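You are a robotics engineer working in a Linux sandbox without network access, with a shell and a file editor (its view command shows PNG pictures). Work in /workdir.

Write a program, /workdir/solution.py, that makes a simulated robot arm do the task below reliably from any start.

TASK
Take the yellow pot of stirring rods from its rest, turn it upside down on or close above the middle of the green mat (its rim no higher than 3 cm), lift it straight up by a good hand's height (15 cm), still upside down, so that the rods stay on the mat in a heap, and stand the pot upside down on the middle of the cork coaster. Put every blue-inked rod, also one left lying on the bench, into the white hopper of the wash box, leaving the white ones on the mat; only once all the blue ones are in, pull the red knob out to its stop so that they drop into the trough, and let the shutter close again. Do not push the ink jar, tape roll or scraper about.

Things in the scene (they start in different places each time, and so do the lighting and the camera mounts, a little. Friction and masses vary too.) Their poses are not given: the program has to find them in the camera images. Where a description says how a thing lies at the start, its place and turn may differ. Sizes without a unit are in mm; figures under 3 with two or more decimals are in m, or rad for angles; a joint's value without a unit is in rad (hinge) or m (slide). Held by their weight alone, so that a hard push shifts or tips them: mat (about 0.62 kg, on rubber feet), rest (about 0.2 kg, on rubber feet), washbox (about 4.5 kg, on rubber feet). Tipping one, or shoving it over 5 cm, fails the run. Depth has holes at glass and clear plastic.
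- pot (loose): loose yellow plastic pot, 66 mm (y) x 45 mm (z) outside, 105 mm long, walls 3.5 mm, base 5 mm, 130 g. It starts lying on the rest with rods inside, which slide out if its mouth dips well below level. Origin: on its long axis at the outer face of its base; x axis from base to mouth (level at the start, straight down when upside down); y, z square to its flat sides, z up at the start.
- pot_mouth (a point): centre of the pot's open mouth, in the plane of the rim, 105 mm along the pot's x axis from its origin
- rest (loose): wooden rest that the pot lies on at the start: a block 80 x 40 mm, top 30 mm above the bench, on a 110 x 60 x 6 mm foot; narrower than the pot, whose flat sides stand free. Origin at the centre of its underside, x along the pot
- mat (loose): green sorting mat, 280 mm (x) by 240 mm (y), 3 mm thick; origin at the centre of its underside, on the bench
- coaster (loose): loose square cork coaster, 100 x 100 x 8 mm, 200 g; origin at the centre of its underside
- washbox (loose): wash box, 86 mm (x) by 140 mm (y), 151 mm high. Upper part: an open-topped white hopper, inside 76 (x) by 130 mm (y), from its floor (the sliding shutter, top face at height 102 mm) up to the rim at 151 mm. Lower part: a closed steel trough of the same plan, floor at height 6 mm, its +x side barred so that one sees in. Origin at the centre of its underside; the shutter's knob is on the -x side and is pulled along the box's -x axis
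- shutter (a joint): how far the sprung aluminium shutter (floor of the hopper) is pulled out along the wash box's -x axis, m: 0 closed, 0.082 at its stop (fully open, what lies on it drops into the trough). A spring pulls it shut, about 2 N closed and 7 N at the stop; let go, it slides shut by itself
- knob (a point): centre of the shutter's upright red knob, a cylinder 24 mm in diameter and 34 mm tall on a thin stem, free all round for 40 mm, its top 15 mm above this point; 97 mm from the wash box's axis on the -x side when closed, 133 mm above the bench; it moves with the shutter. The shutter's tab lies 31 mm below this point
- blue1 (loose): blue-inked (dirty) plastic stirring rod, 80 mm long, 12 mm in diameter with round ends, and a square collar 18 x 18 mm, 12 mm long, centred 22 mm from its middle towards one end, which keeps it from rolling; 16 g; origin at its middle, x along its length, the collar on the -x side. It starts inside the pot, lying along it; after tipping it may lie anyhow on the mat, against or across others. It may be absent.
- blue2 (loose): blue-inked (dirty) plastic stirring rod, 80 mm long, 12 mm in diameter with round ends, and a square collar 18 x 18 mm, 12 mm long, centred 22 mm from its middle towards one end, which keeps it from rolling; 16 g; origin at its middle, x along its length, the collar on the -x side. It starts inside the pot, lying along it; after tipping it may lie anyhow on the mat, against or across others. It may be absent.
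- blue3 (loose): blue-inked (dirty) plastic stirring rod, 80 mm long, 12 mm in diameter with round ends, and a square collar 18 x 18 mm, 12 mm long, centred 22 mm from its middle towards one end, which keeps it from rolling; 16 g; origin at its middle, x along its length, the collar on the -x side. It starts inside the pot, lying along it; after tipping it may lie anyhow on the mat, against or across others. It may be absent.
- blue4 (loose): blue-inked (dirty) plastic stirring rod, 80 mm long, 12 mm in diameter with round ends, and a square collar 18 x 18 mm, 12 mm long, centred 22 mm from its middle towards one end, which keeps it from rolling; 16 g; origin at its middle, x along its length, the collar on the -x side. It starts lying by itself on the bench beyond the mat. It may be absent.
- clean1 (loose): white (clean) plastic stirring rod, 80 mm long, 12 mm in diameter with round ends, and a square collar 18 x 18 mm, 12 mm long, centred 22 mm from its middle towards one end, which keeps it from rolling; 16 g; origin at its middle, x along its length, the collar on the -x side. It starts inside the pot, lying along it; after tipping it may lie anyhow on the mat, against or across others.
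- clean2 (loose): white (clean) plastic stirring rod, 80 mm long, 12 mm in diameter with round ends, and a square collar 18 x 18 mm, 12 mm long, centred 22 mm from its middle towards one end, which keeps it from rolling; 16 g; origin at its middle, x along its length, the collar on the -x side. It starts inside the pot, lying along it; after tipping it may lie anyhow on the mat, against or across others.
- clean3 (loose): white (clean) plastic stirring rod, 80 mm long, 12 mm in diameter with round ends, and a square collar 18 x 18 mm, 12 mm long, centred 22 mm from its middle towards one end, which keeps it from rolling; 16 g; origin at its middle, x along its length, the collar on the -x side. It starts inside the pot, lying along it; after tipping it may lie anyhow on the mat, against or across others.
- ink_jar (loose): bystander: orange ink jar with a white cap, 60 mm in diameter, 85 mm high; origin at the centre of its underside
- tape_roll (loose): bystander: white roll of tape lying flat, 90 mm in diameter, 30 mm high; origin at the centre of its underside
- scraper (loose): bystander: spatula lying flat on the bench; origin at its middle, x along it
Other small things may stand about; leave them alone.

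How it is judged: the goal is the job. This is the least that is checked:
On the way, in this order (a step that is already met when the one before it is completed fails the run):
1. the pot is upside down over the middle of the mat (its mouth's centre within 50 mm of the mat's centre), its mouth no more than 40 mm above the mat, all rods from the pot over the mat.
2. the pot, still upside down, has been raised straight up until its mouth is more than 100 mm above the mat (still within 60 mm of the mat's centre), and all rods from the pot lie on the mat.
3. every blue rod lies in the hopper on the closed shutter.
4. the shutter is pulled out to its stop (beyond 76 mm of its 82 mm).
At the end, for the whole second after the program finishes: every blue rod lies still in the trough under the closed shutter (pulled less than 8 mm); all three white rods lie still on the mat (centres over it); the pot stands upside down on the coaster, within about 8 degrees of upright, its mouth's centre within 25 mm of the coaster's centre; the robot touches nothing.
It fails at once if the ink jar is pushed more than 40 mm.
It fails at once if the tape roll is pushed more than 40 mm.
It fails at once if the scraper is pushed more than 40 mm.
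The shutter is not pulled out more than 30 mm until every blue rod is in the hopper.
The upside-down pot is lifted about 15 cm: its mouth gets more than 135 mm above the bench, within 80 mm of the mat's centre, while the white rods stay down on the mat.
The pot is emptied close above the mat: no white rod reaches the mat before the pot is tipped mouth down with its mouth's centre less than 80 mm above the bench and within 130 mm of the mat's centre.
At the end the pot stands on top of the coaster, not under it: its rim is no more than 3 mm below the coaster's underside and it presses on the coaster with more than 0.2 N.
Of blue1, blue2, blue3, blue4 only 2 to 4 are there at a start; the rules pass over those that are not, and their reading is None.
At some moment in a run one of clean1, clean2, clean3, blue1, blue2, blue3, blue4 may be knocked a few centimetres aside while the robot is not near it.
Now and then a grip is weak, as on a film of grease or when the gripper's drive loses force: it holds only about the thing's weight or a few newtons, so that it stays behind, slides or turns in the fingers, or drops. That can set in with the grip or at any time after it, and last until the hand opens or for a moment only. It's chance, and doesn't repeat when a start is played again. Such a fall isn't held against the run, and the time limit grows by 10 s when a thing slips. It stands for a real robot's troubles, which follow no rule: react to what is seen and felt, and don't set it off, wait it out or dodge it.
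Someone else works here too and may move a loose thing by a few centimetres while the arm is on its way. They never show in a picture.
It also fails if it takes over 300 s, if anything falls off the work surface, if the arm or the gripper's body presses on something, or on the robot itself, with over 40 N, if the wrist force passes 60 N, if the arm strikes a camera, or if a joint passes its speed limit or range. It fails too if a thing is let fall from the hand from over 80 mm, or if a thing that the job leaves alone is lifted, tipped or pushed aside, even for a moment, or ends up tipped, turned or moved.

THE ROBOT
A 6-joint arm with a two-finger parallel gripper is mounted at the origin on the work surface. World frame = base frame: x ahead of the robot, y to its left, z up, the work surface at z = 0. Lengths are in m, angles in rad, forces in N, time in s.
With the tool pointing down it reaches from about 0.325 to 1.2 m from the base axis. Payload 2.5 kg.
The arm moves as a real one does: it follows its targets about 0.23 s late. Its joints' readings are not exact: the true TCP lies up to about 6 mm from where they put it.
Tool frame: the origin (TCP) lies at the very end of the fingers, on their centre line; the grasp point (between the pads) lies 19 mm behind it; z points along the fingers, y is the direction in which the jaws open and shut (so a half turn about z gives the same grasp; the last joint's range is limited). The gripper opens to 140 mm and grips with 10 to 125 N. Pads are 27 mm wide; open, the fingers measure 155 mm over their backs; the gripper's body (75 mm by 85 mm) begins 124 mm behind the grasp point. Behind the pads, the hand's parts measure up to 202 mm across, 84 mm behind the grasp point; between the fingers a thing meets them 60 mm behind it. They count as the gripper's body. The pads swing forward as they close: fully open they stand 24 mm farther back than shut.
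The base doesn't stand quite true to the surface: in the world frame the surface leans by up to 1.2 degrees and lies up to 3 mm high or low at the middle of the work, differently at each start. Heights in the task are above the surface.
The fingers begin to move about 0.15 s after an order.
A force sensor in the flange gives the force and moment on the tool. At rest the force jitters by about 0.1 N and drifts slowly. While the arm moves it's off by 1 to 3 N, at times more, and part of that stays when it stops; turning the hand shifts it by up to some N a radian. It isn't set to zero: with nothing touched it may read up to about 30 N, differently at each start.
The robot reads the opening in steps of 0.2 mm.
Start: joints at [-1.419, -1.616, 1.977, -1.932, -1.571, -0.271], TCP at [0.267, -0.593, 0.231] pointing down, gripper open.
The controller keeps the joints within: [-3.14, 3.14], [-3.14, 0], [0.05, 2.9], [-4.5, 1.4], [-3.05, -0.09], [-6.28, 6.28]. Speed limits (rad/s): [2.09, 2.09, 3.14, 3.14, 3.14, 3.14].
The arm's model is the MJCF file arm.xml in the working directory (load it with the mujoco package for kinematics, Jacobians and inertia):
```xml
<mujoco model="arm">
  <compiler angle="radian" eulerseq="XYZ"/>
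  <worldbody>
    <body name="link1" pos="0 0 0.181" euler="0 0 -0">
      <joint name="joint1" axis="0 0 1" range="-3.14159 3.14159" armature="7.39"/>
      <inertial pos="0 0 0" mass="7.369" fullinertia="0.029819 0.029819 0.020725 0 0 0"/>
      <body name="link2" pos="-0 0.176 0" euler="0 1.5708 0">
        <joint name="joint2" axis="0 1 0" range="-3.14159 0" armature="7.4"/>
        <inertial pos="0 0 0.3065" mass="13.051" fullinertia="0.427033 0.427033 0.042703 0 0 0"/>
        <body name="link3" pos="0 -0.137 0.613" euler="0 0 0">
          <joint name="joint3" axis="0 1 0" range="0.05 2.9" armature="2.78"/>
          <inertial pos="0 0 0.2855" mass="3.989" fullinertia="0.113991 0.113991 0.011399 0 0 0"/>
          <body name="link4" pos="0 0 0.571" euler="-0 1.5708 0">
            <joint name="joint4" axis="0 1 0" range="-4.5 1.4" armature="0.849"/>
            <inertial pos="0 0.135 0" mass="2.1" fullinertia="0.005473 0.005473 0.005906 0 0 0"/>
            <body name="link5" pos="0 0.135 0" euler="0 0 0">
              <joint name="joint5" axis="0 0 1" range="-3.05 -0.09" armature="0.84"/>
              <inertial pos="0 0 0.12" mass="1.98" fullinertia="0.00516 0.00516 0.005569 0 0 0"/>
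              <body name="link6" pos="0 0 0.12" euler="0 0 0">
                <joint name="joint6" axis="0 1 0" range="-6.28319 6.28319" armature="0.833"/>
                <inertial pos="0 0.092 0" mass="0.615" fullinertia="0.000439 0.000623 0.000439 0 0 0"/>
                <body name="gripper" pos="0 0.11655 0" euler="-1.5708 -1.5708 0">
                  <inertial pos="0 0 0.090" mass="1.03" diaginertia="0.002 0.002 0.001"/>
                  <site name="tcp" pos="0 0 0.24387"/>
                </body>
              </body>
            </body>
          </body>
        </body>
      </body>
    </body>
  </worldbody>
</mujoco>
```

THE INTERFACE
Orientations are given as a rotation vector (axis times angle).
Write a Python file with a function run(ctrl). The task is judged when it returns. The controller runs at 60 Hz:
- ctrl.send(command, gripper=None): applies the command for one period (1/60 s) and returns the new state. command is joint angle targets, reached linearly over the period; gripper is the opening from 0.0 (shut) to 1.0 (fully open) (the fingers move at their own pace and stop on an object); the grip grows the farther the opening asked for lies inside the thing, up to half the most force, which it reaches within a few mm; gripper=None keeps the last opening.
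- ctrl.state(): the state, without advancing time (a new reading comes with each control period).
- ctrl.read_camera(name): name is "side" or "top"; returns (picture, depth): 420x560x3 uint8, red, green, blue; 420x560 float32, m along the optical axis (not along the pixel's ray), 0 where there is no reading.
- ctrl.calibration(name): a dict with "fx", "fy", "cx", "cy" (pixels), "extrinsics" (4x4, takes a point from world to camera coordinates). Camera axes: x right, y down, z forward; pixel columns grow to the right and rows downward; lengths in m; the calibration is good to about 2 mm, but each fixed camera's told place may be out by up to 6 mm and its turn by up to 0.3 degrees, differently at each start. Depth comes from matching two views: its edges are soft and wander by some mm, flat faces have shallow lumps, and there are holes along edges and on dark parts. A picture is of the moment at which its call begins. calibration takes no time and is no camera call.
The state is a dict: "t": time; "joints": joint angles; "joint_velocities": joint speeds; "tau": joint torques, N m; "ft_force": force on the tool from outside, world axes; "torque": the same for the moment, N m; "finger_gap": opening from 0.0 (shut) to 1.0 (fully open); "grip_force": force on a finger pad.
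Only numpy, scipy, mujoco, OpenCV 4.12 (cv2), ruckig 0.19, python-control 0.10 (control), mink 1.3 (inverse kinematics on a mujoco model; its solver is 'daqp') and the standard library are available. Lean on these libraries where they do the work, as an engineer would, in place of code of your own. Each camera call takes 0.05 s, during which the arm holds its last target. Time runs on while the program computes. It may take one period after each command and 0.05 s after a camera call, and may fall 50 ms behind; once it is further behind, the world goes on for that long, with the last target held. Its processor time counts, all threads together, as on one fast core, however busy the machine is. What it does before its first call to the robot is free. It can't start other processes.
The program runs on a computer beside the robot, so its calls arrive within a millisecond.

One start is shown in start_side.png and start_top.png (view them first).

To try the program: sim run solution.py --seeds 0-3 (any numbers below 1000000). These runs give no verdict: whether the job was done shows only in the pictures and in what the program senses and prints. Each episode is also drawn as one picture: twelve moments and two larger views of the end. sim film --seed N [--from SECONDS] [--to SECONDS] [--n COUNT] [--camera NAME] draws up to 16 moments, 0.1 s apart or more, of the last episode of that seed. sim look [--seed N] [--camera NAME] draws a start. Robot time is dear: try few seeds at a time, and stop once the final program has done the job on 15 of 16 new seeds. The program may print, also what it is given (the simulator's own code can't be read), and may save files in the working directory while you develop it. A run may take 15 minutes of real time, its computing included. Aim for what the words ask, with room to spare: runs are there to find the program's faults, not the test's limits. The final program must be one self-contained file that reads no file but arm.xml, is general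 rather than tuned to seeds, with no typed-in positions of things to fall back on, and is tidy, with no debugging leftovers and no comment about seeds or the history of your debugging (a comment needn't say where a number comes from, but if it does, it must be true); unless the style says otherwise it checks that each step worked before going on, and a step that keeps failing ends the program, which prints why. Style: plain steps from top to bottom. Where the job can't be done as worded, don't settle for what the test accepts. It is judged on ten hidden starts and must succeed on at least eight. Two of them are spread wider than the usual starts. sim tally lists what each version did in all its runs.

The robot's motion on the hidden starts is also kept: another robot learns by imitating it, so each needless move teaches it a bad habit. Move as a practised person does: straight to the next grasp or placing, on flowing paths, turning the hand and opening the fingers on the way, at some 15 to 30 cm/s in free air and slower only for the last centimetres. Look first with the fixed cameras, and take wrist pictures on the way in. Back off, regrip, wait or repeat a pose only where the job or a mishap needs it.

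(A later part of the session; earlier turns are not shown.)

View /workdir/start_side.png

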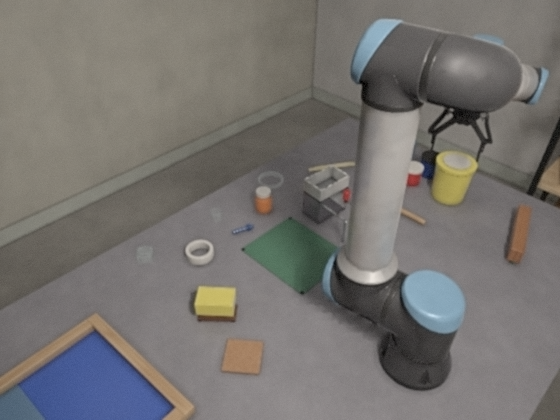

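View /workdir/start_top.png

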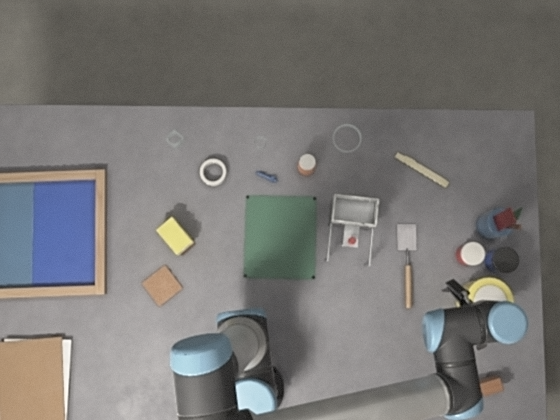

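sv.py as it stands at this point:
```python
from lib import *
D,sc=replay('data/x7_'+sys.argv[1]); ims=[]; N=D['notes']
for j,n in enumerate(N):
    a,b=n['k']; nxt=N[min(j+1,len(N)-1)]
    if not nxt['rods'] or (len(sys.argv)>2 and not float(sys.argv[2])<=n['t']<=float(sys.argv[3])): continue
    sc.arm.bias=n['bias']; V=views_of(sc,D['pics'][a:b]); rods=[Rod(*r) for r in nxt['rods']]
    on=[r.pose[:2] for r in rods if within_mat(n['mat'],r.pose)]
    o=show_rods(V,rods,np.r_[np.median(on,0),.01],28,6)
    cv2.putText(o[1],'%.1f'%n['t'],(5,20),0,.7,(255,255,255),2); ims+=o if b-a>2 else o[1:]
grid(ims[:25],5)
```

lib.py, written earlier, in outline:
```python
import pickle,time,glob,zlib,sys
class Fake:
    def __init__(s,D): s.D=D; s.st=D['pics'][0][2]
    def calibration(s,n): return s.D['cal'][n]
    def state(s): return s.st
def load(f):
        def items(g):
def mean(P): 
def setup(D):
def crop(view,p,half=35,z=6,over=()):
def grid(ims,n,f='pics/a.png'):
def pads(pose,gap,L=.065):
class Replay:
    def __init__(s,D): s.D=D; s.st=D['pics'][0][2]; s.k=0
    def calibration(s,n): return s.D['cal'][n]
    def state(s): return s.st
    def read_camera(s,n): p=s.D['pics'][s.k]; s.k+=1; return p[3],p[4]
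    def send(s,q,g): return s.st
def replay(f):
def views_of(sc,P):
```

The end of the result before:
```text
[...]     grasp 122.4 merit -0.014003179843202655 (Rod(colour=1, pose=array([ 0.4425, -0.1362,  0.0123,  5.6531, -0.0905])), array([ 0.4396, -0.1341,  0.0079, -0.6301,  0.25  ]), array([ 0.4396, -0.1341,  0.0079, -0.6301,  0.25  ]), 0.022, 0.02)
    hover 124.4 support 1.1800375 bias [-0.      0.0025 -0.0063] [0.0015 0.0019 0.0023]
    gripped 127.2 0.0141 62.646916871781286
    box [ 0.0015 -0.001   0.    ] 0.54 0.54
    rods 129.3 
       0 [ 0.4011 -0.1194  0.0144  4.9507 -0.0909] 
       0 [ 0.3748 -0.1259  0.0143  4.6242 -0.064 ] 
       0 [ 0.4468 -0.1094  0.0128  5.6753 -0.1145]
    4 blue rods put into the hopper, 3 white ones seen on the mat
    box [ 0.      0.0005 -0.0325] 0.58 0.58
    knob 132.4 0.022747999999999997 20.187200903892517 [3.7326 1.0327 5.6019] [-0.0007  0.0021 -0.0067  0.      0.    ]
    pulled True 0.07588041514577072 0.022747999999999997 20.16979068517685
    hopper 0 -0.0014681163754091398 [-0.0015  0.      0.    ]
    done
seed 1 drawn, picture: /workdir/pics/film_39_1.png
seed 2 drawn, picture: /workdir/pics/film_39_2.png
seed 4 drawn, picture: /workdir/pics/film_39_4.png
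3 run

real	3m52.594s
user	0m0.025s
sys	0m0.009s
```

```bash
cd /workdir; python sv.py 20054 0 72; cp pics/a.png pics/b.png; python sv.py 11845 0 66
```

View /workdir/pics/film_39_1.png

View /workdir/pics/b.png

View /workdir/pics/a.png

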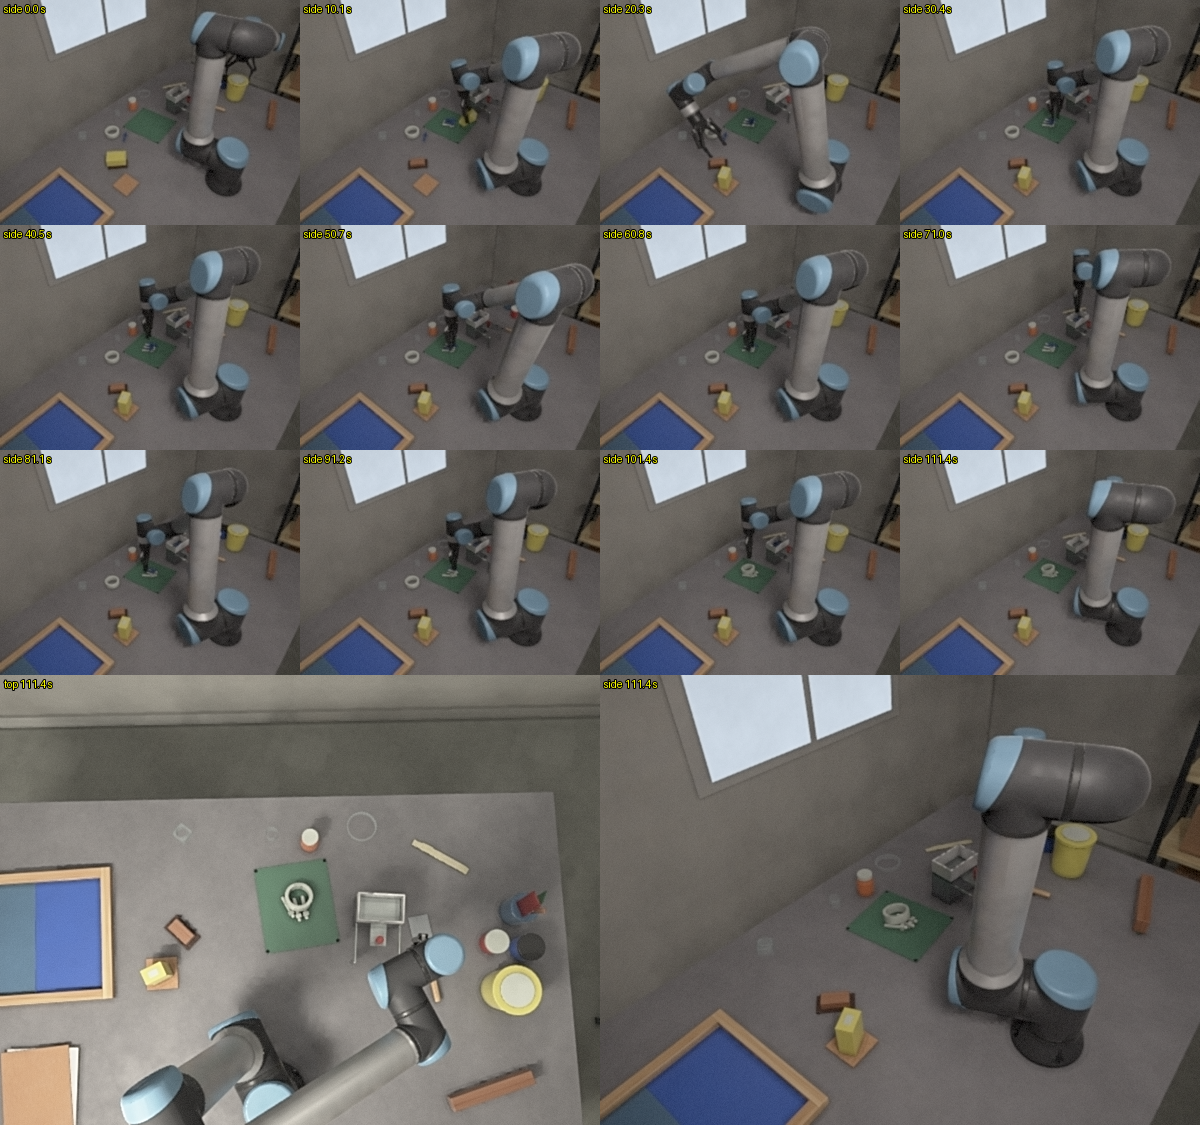

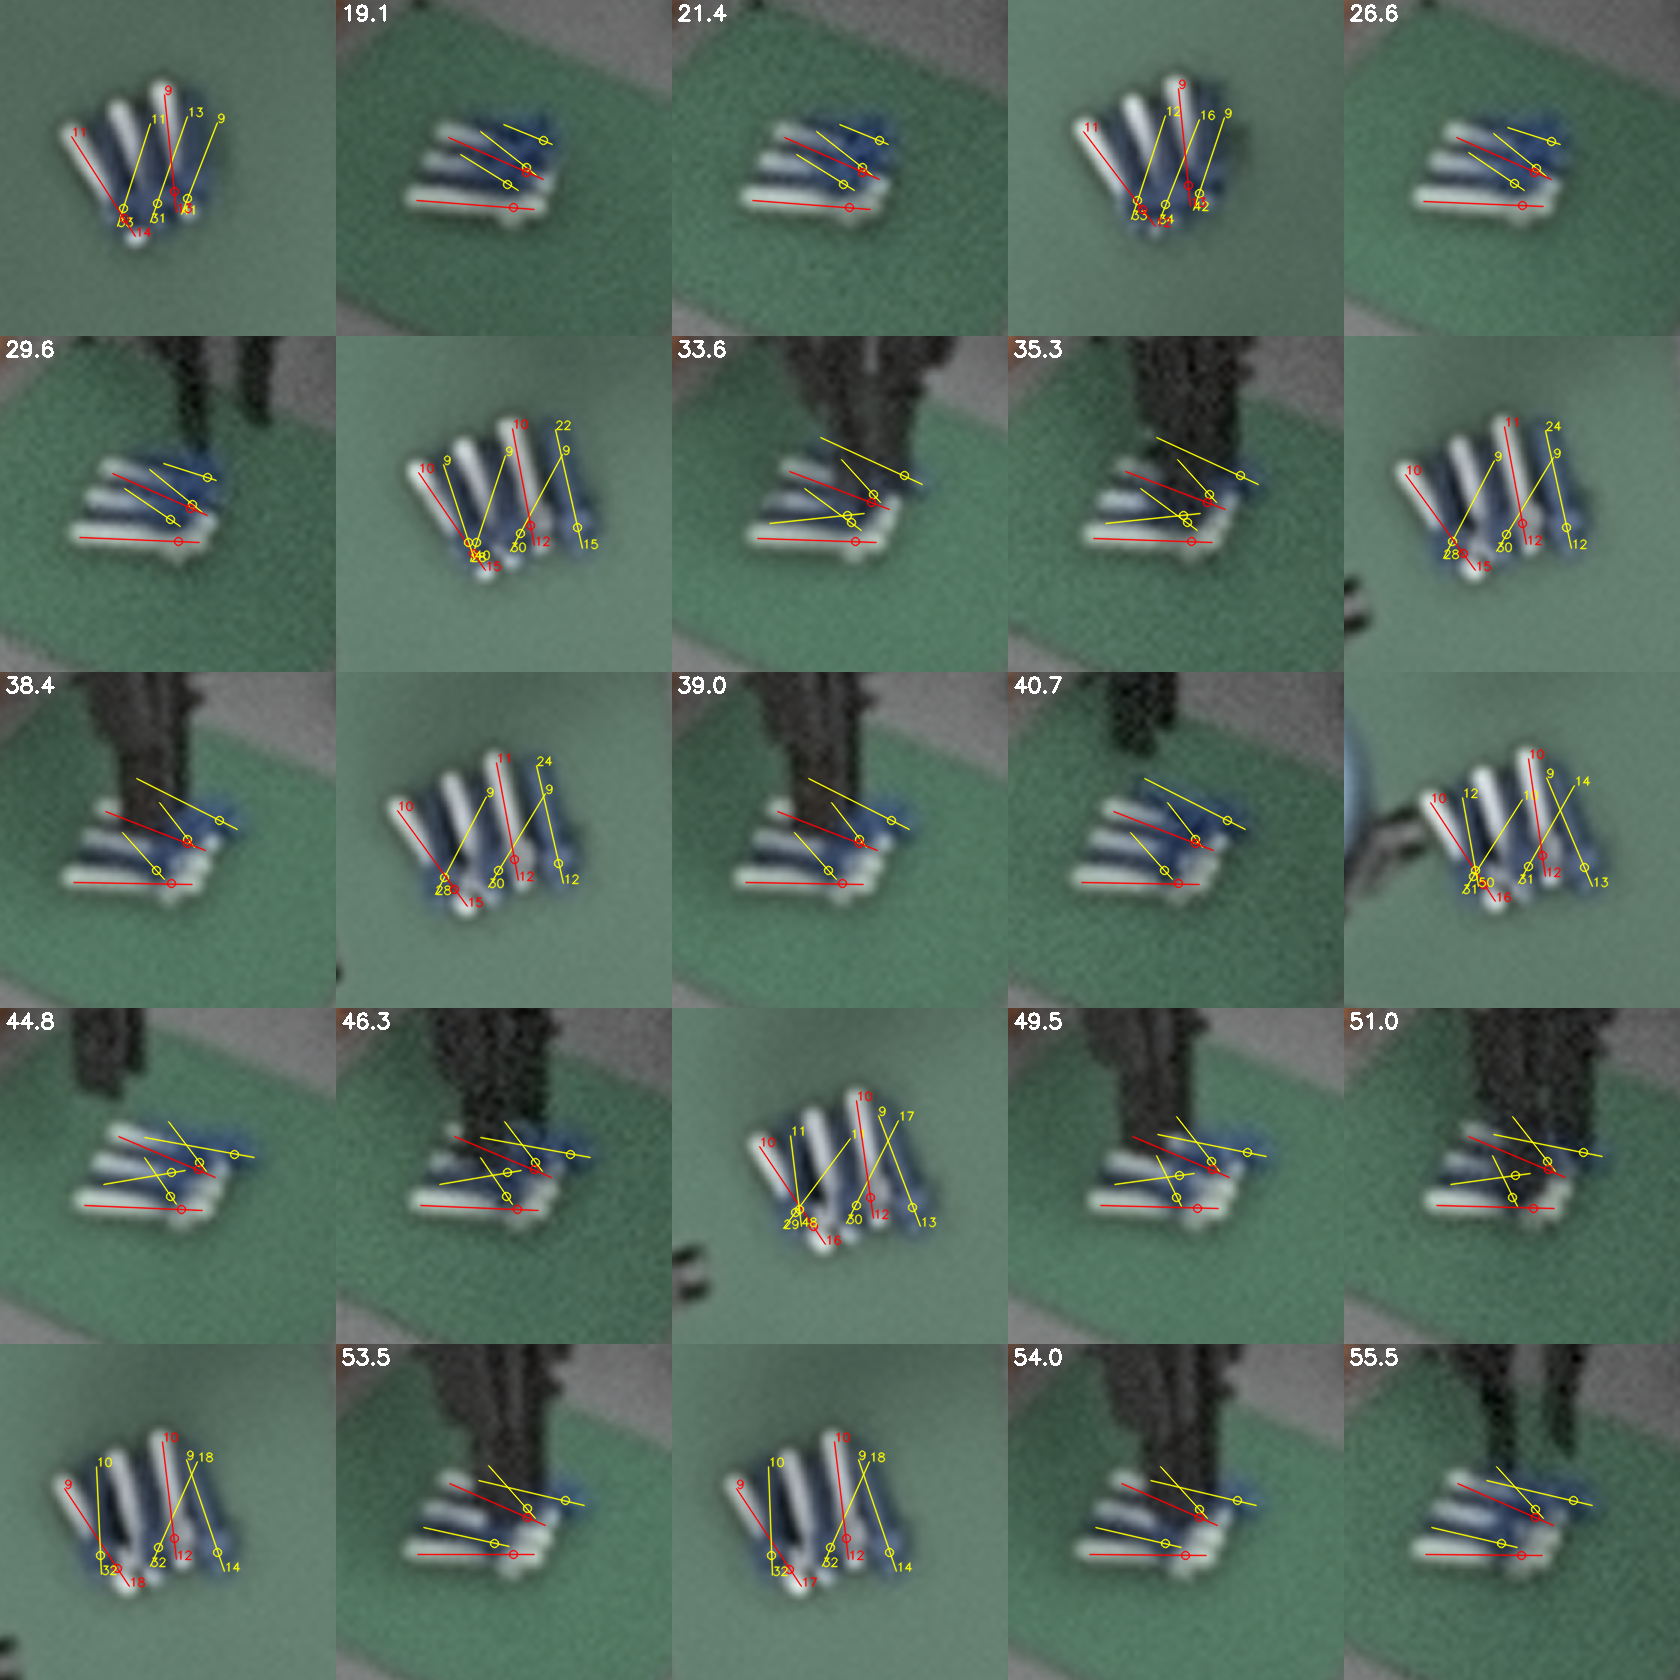

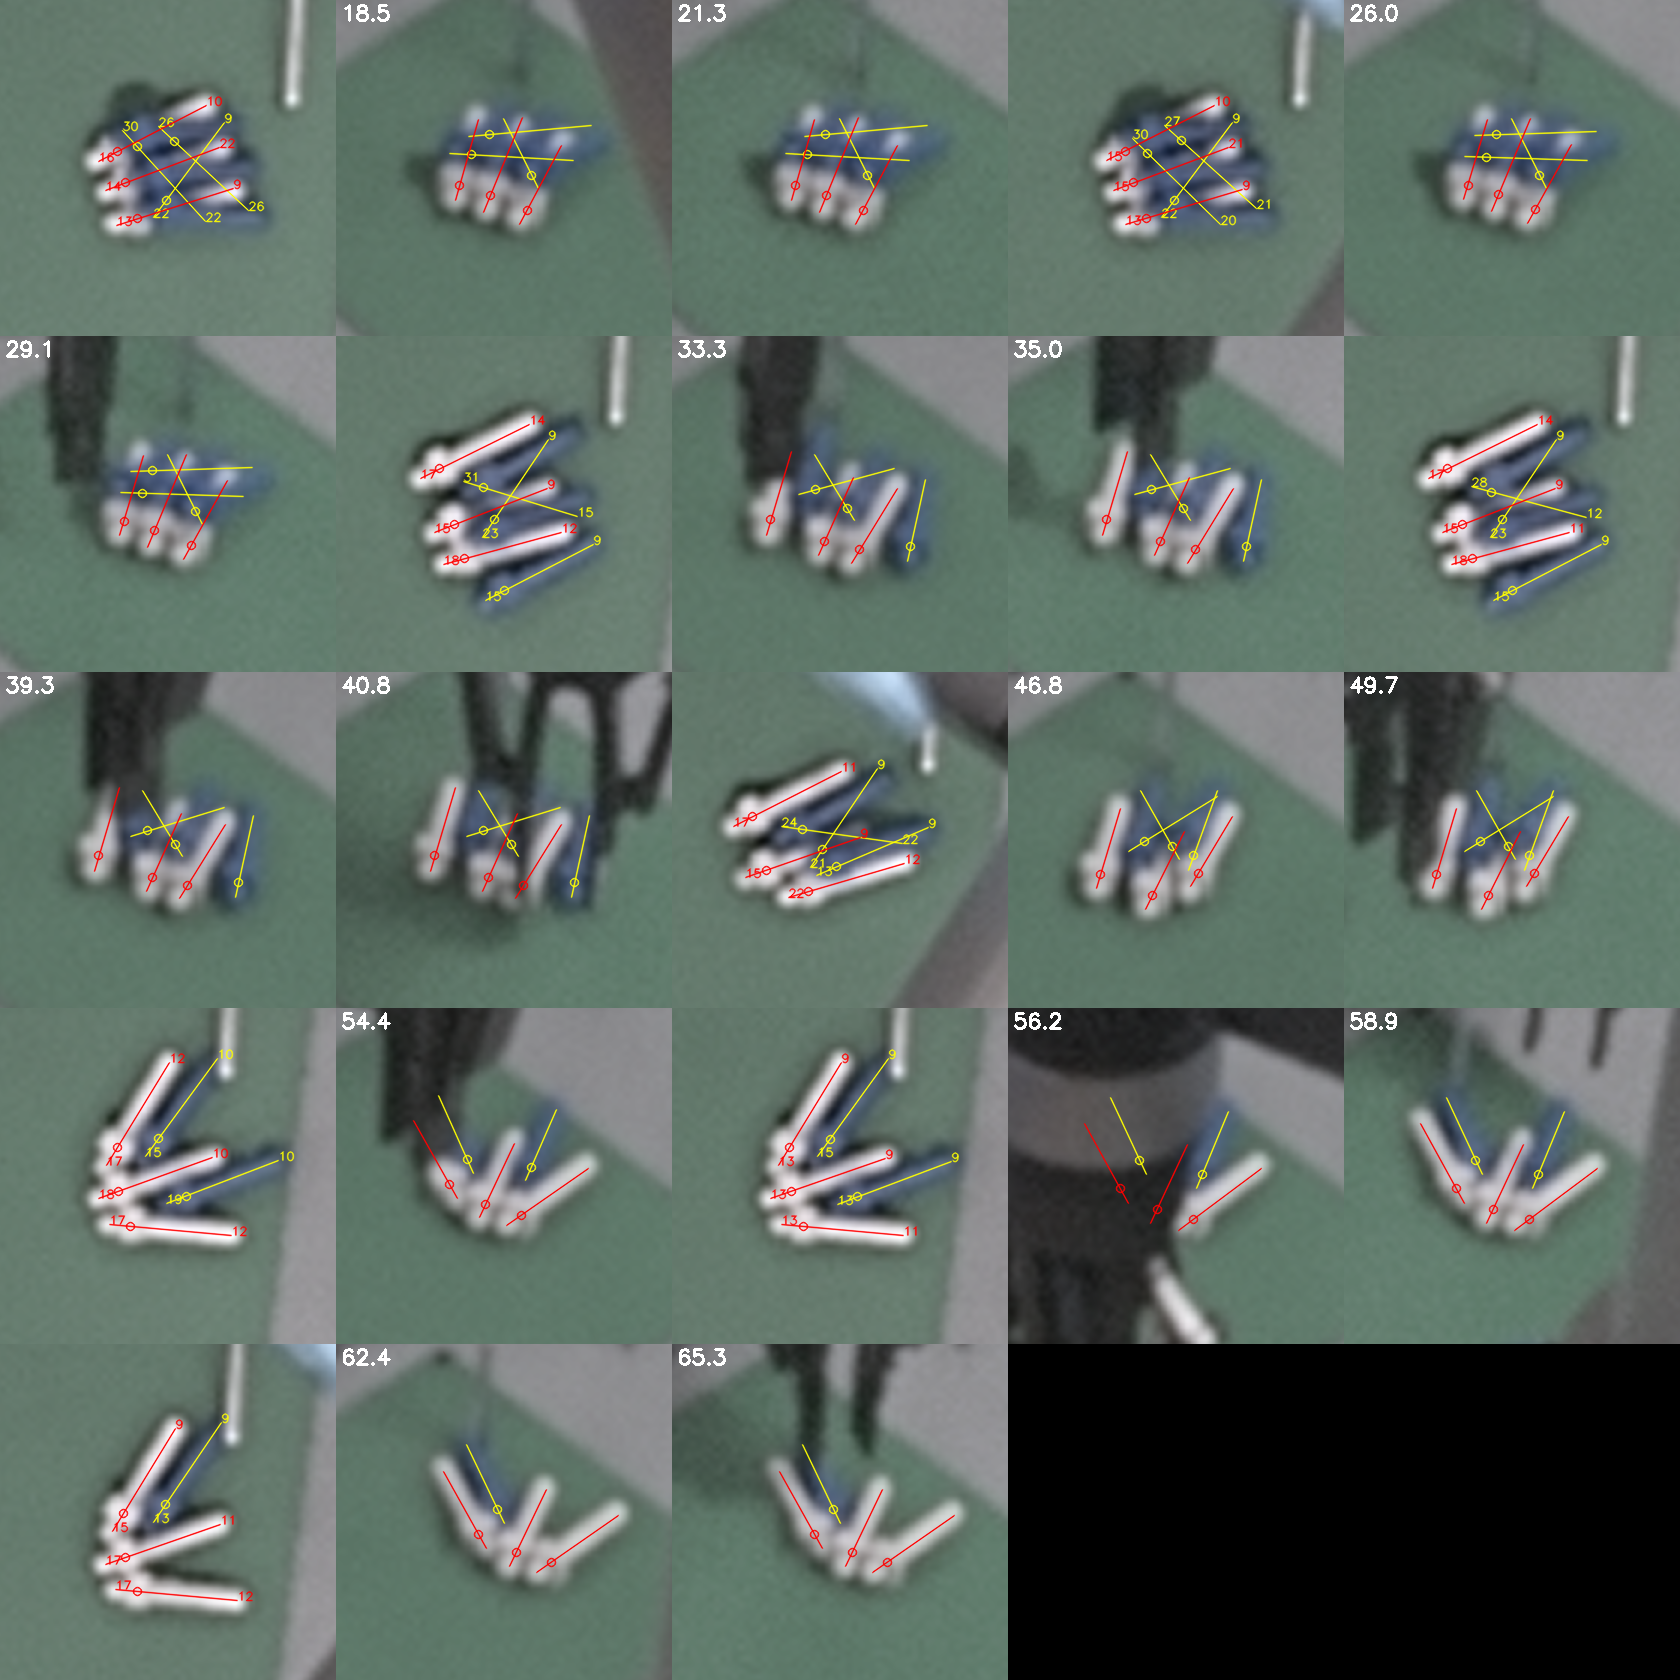

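```bash
cd /workdir; cat > mkb.py <<'E'
from lib import *
# all recorded surveys: (name, scene file, picture range, mat, grain, pot)
B=[]
GR={'11845':1.4,'14462':.3,'29729':-.85,'7326':.9,'12693':1.25,'16112':1.4,'20054':.4,'23350':-.5}
for f in sorted(glob.glob('data/x6_*'))+sorted(glob.glob('data/x4_*')):
    D,sc=replay(f); sc.mat=D['notes'][0][5]; sc.pot=np.r_[sc.coaster[:2],.06,0,-1.57]; sc.grain=GR[f[8:-4]]
    if f=='data/x4_14462.pkl': sc.grain=-.3
    for tag in ('heap','away'): B.append((f[5:-4]+tag,sc,views_of(sc,[p for p in D['pics'] if p[1]==tag][1:-1]),dict(mat=sc.mat,pot=sc.pot,grain=sc.grain)))
for f in sorted(glob.glob('data/x[7-9]_*.log')):
    D,sc=replay(f[:-4]); last=None
    for n in D['notes']:
        a,b=n['k']
        if b-a>2 and n['t']<(66 if '11845' in f else 95) and (not n['rods'] or any(r[0] for r in n['rods'])):
            sc.arm.bias=n['bias']; sc.arm.holding=n['holding']; B.append((f[5:-4]+' %.0f'%n['t'],sc,views_of(sc,D['pics'][a:b]),dict(mat=n['mat'],pot=n['pot'],grain=n['grain'])))
print(len(B))
def bench():
    for name,sc,V,d in B: sc.__dict__.update(d); yield name,sc,V
if __name__=='__main__':
    ims=[]
    for name,sc,V in bench():
        if name in ('x7_20054 19','x7_20054 34','x7_11845 18','x7_11845 33','x7_11845 47'):
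            F=RodFinder(sc,V); c=np.r_[sc.mat[:2]+[0,-.01],.01]
            for v,rv in zip(V,F.views):
                ims.append(crop(v,c,24,6)); k=v.rgb
                v.rgb=np.dstack([rv.maps[0],rv.maps[0]*0,rv.maps[1]])*2; ims.append(crop(v,c,24,6))
                if v is V[0]: h=np.where(v.depth>0,v.camera.cloud(v.depth)[...,2],-1); v.rgb=np.dstack([h/.02+.2]*3).astype(np.float32); ims.append(crop(v,c,24,6))
                v.rgb=k
    grid(ims,5)
E
python mkb.py
```

View /workdir/pics/a.png

```text
55
```

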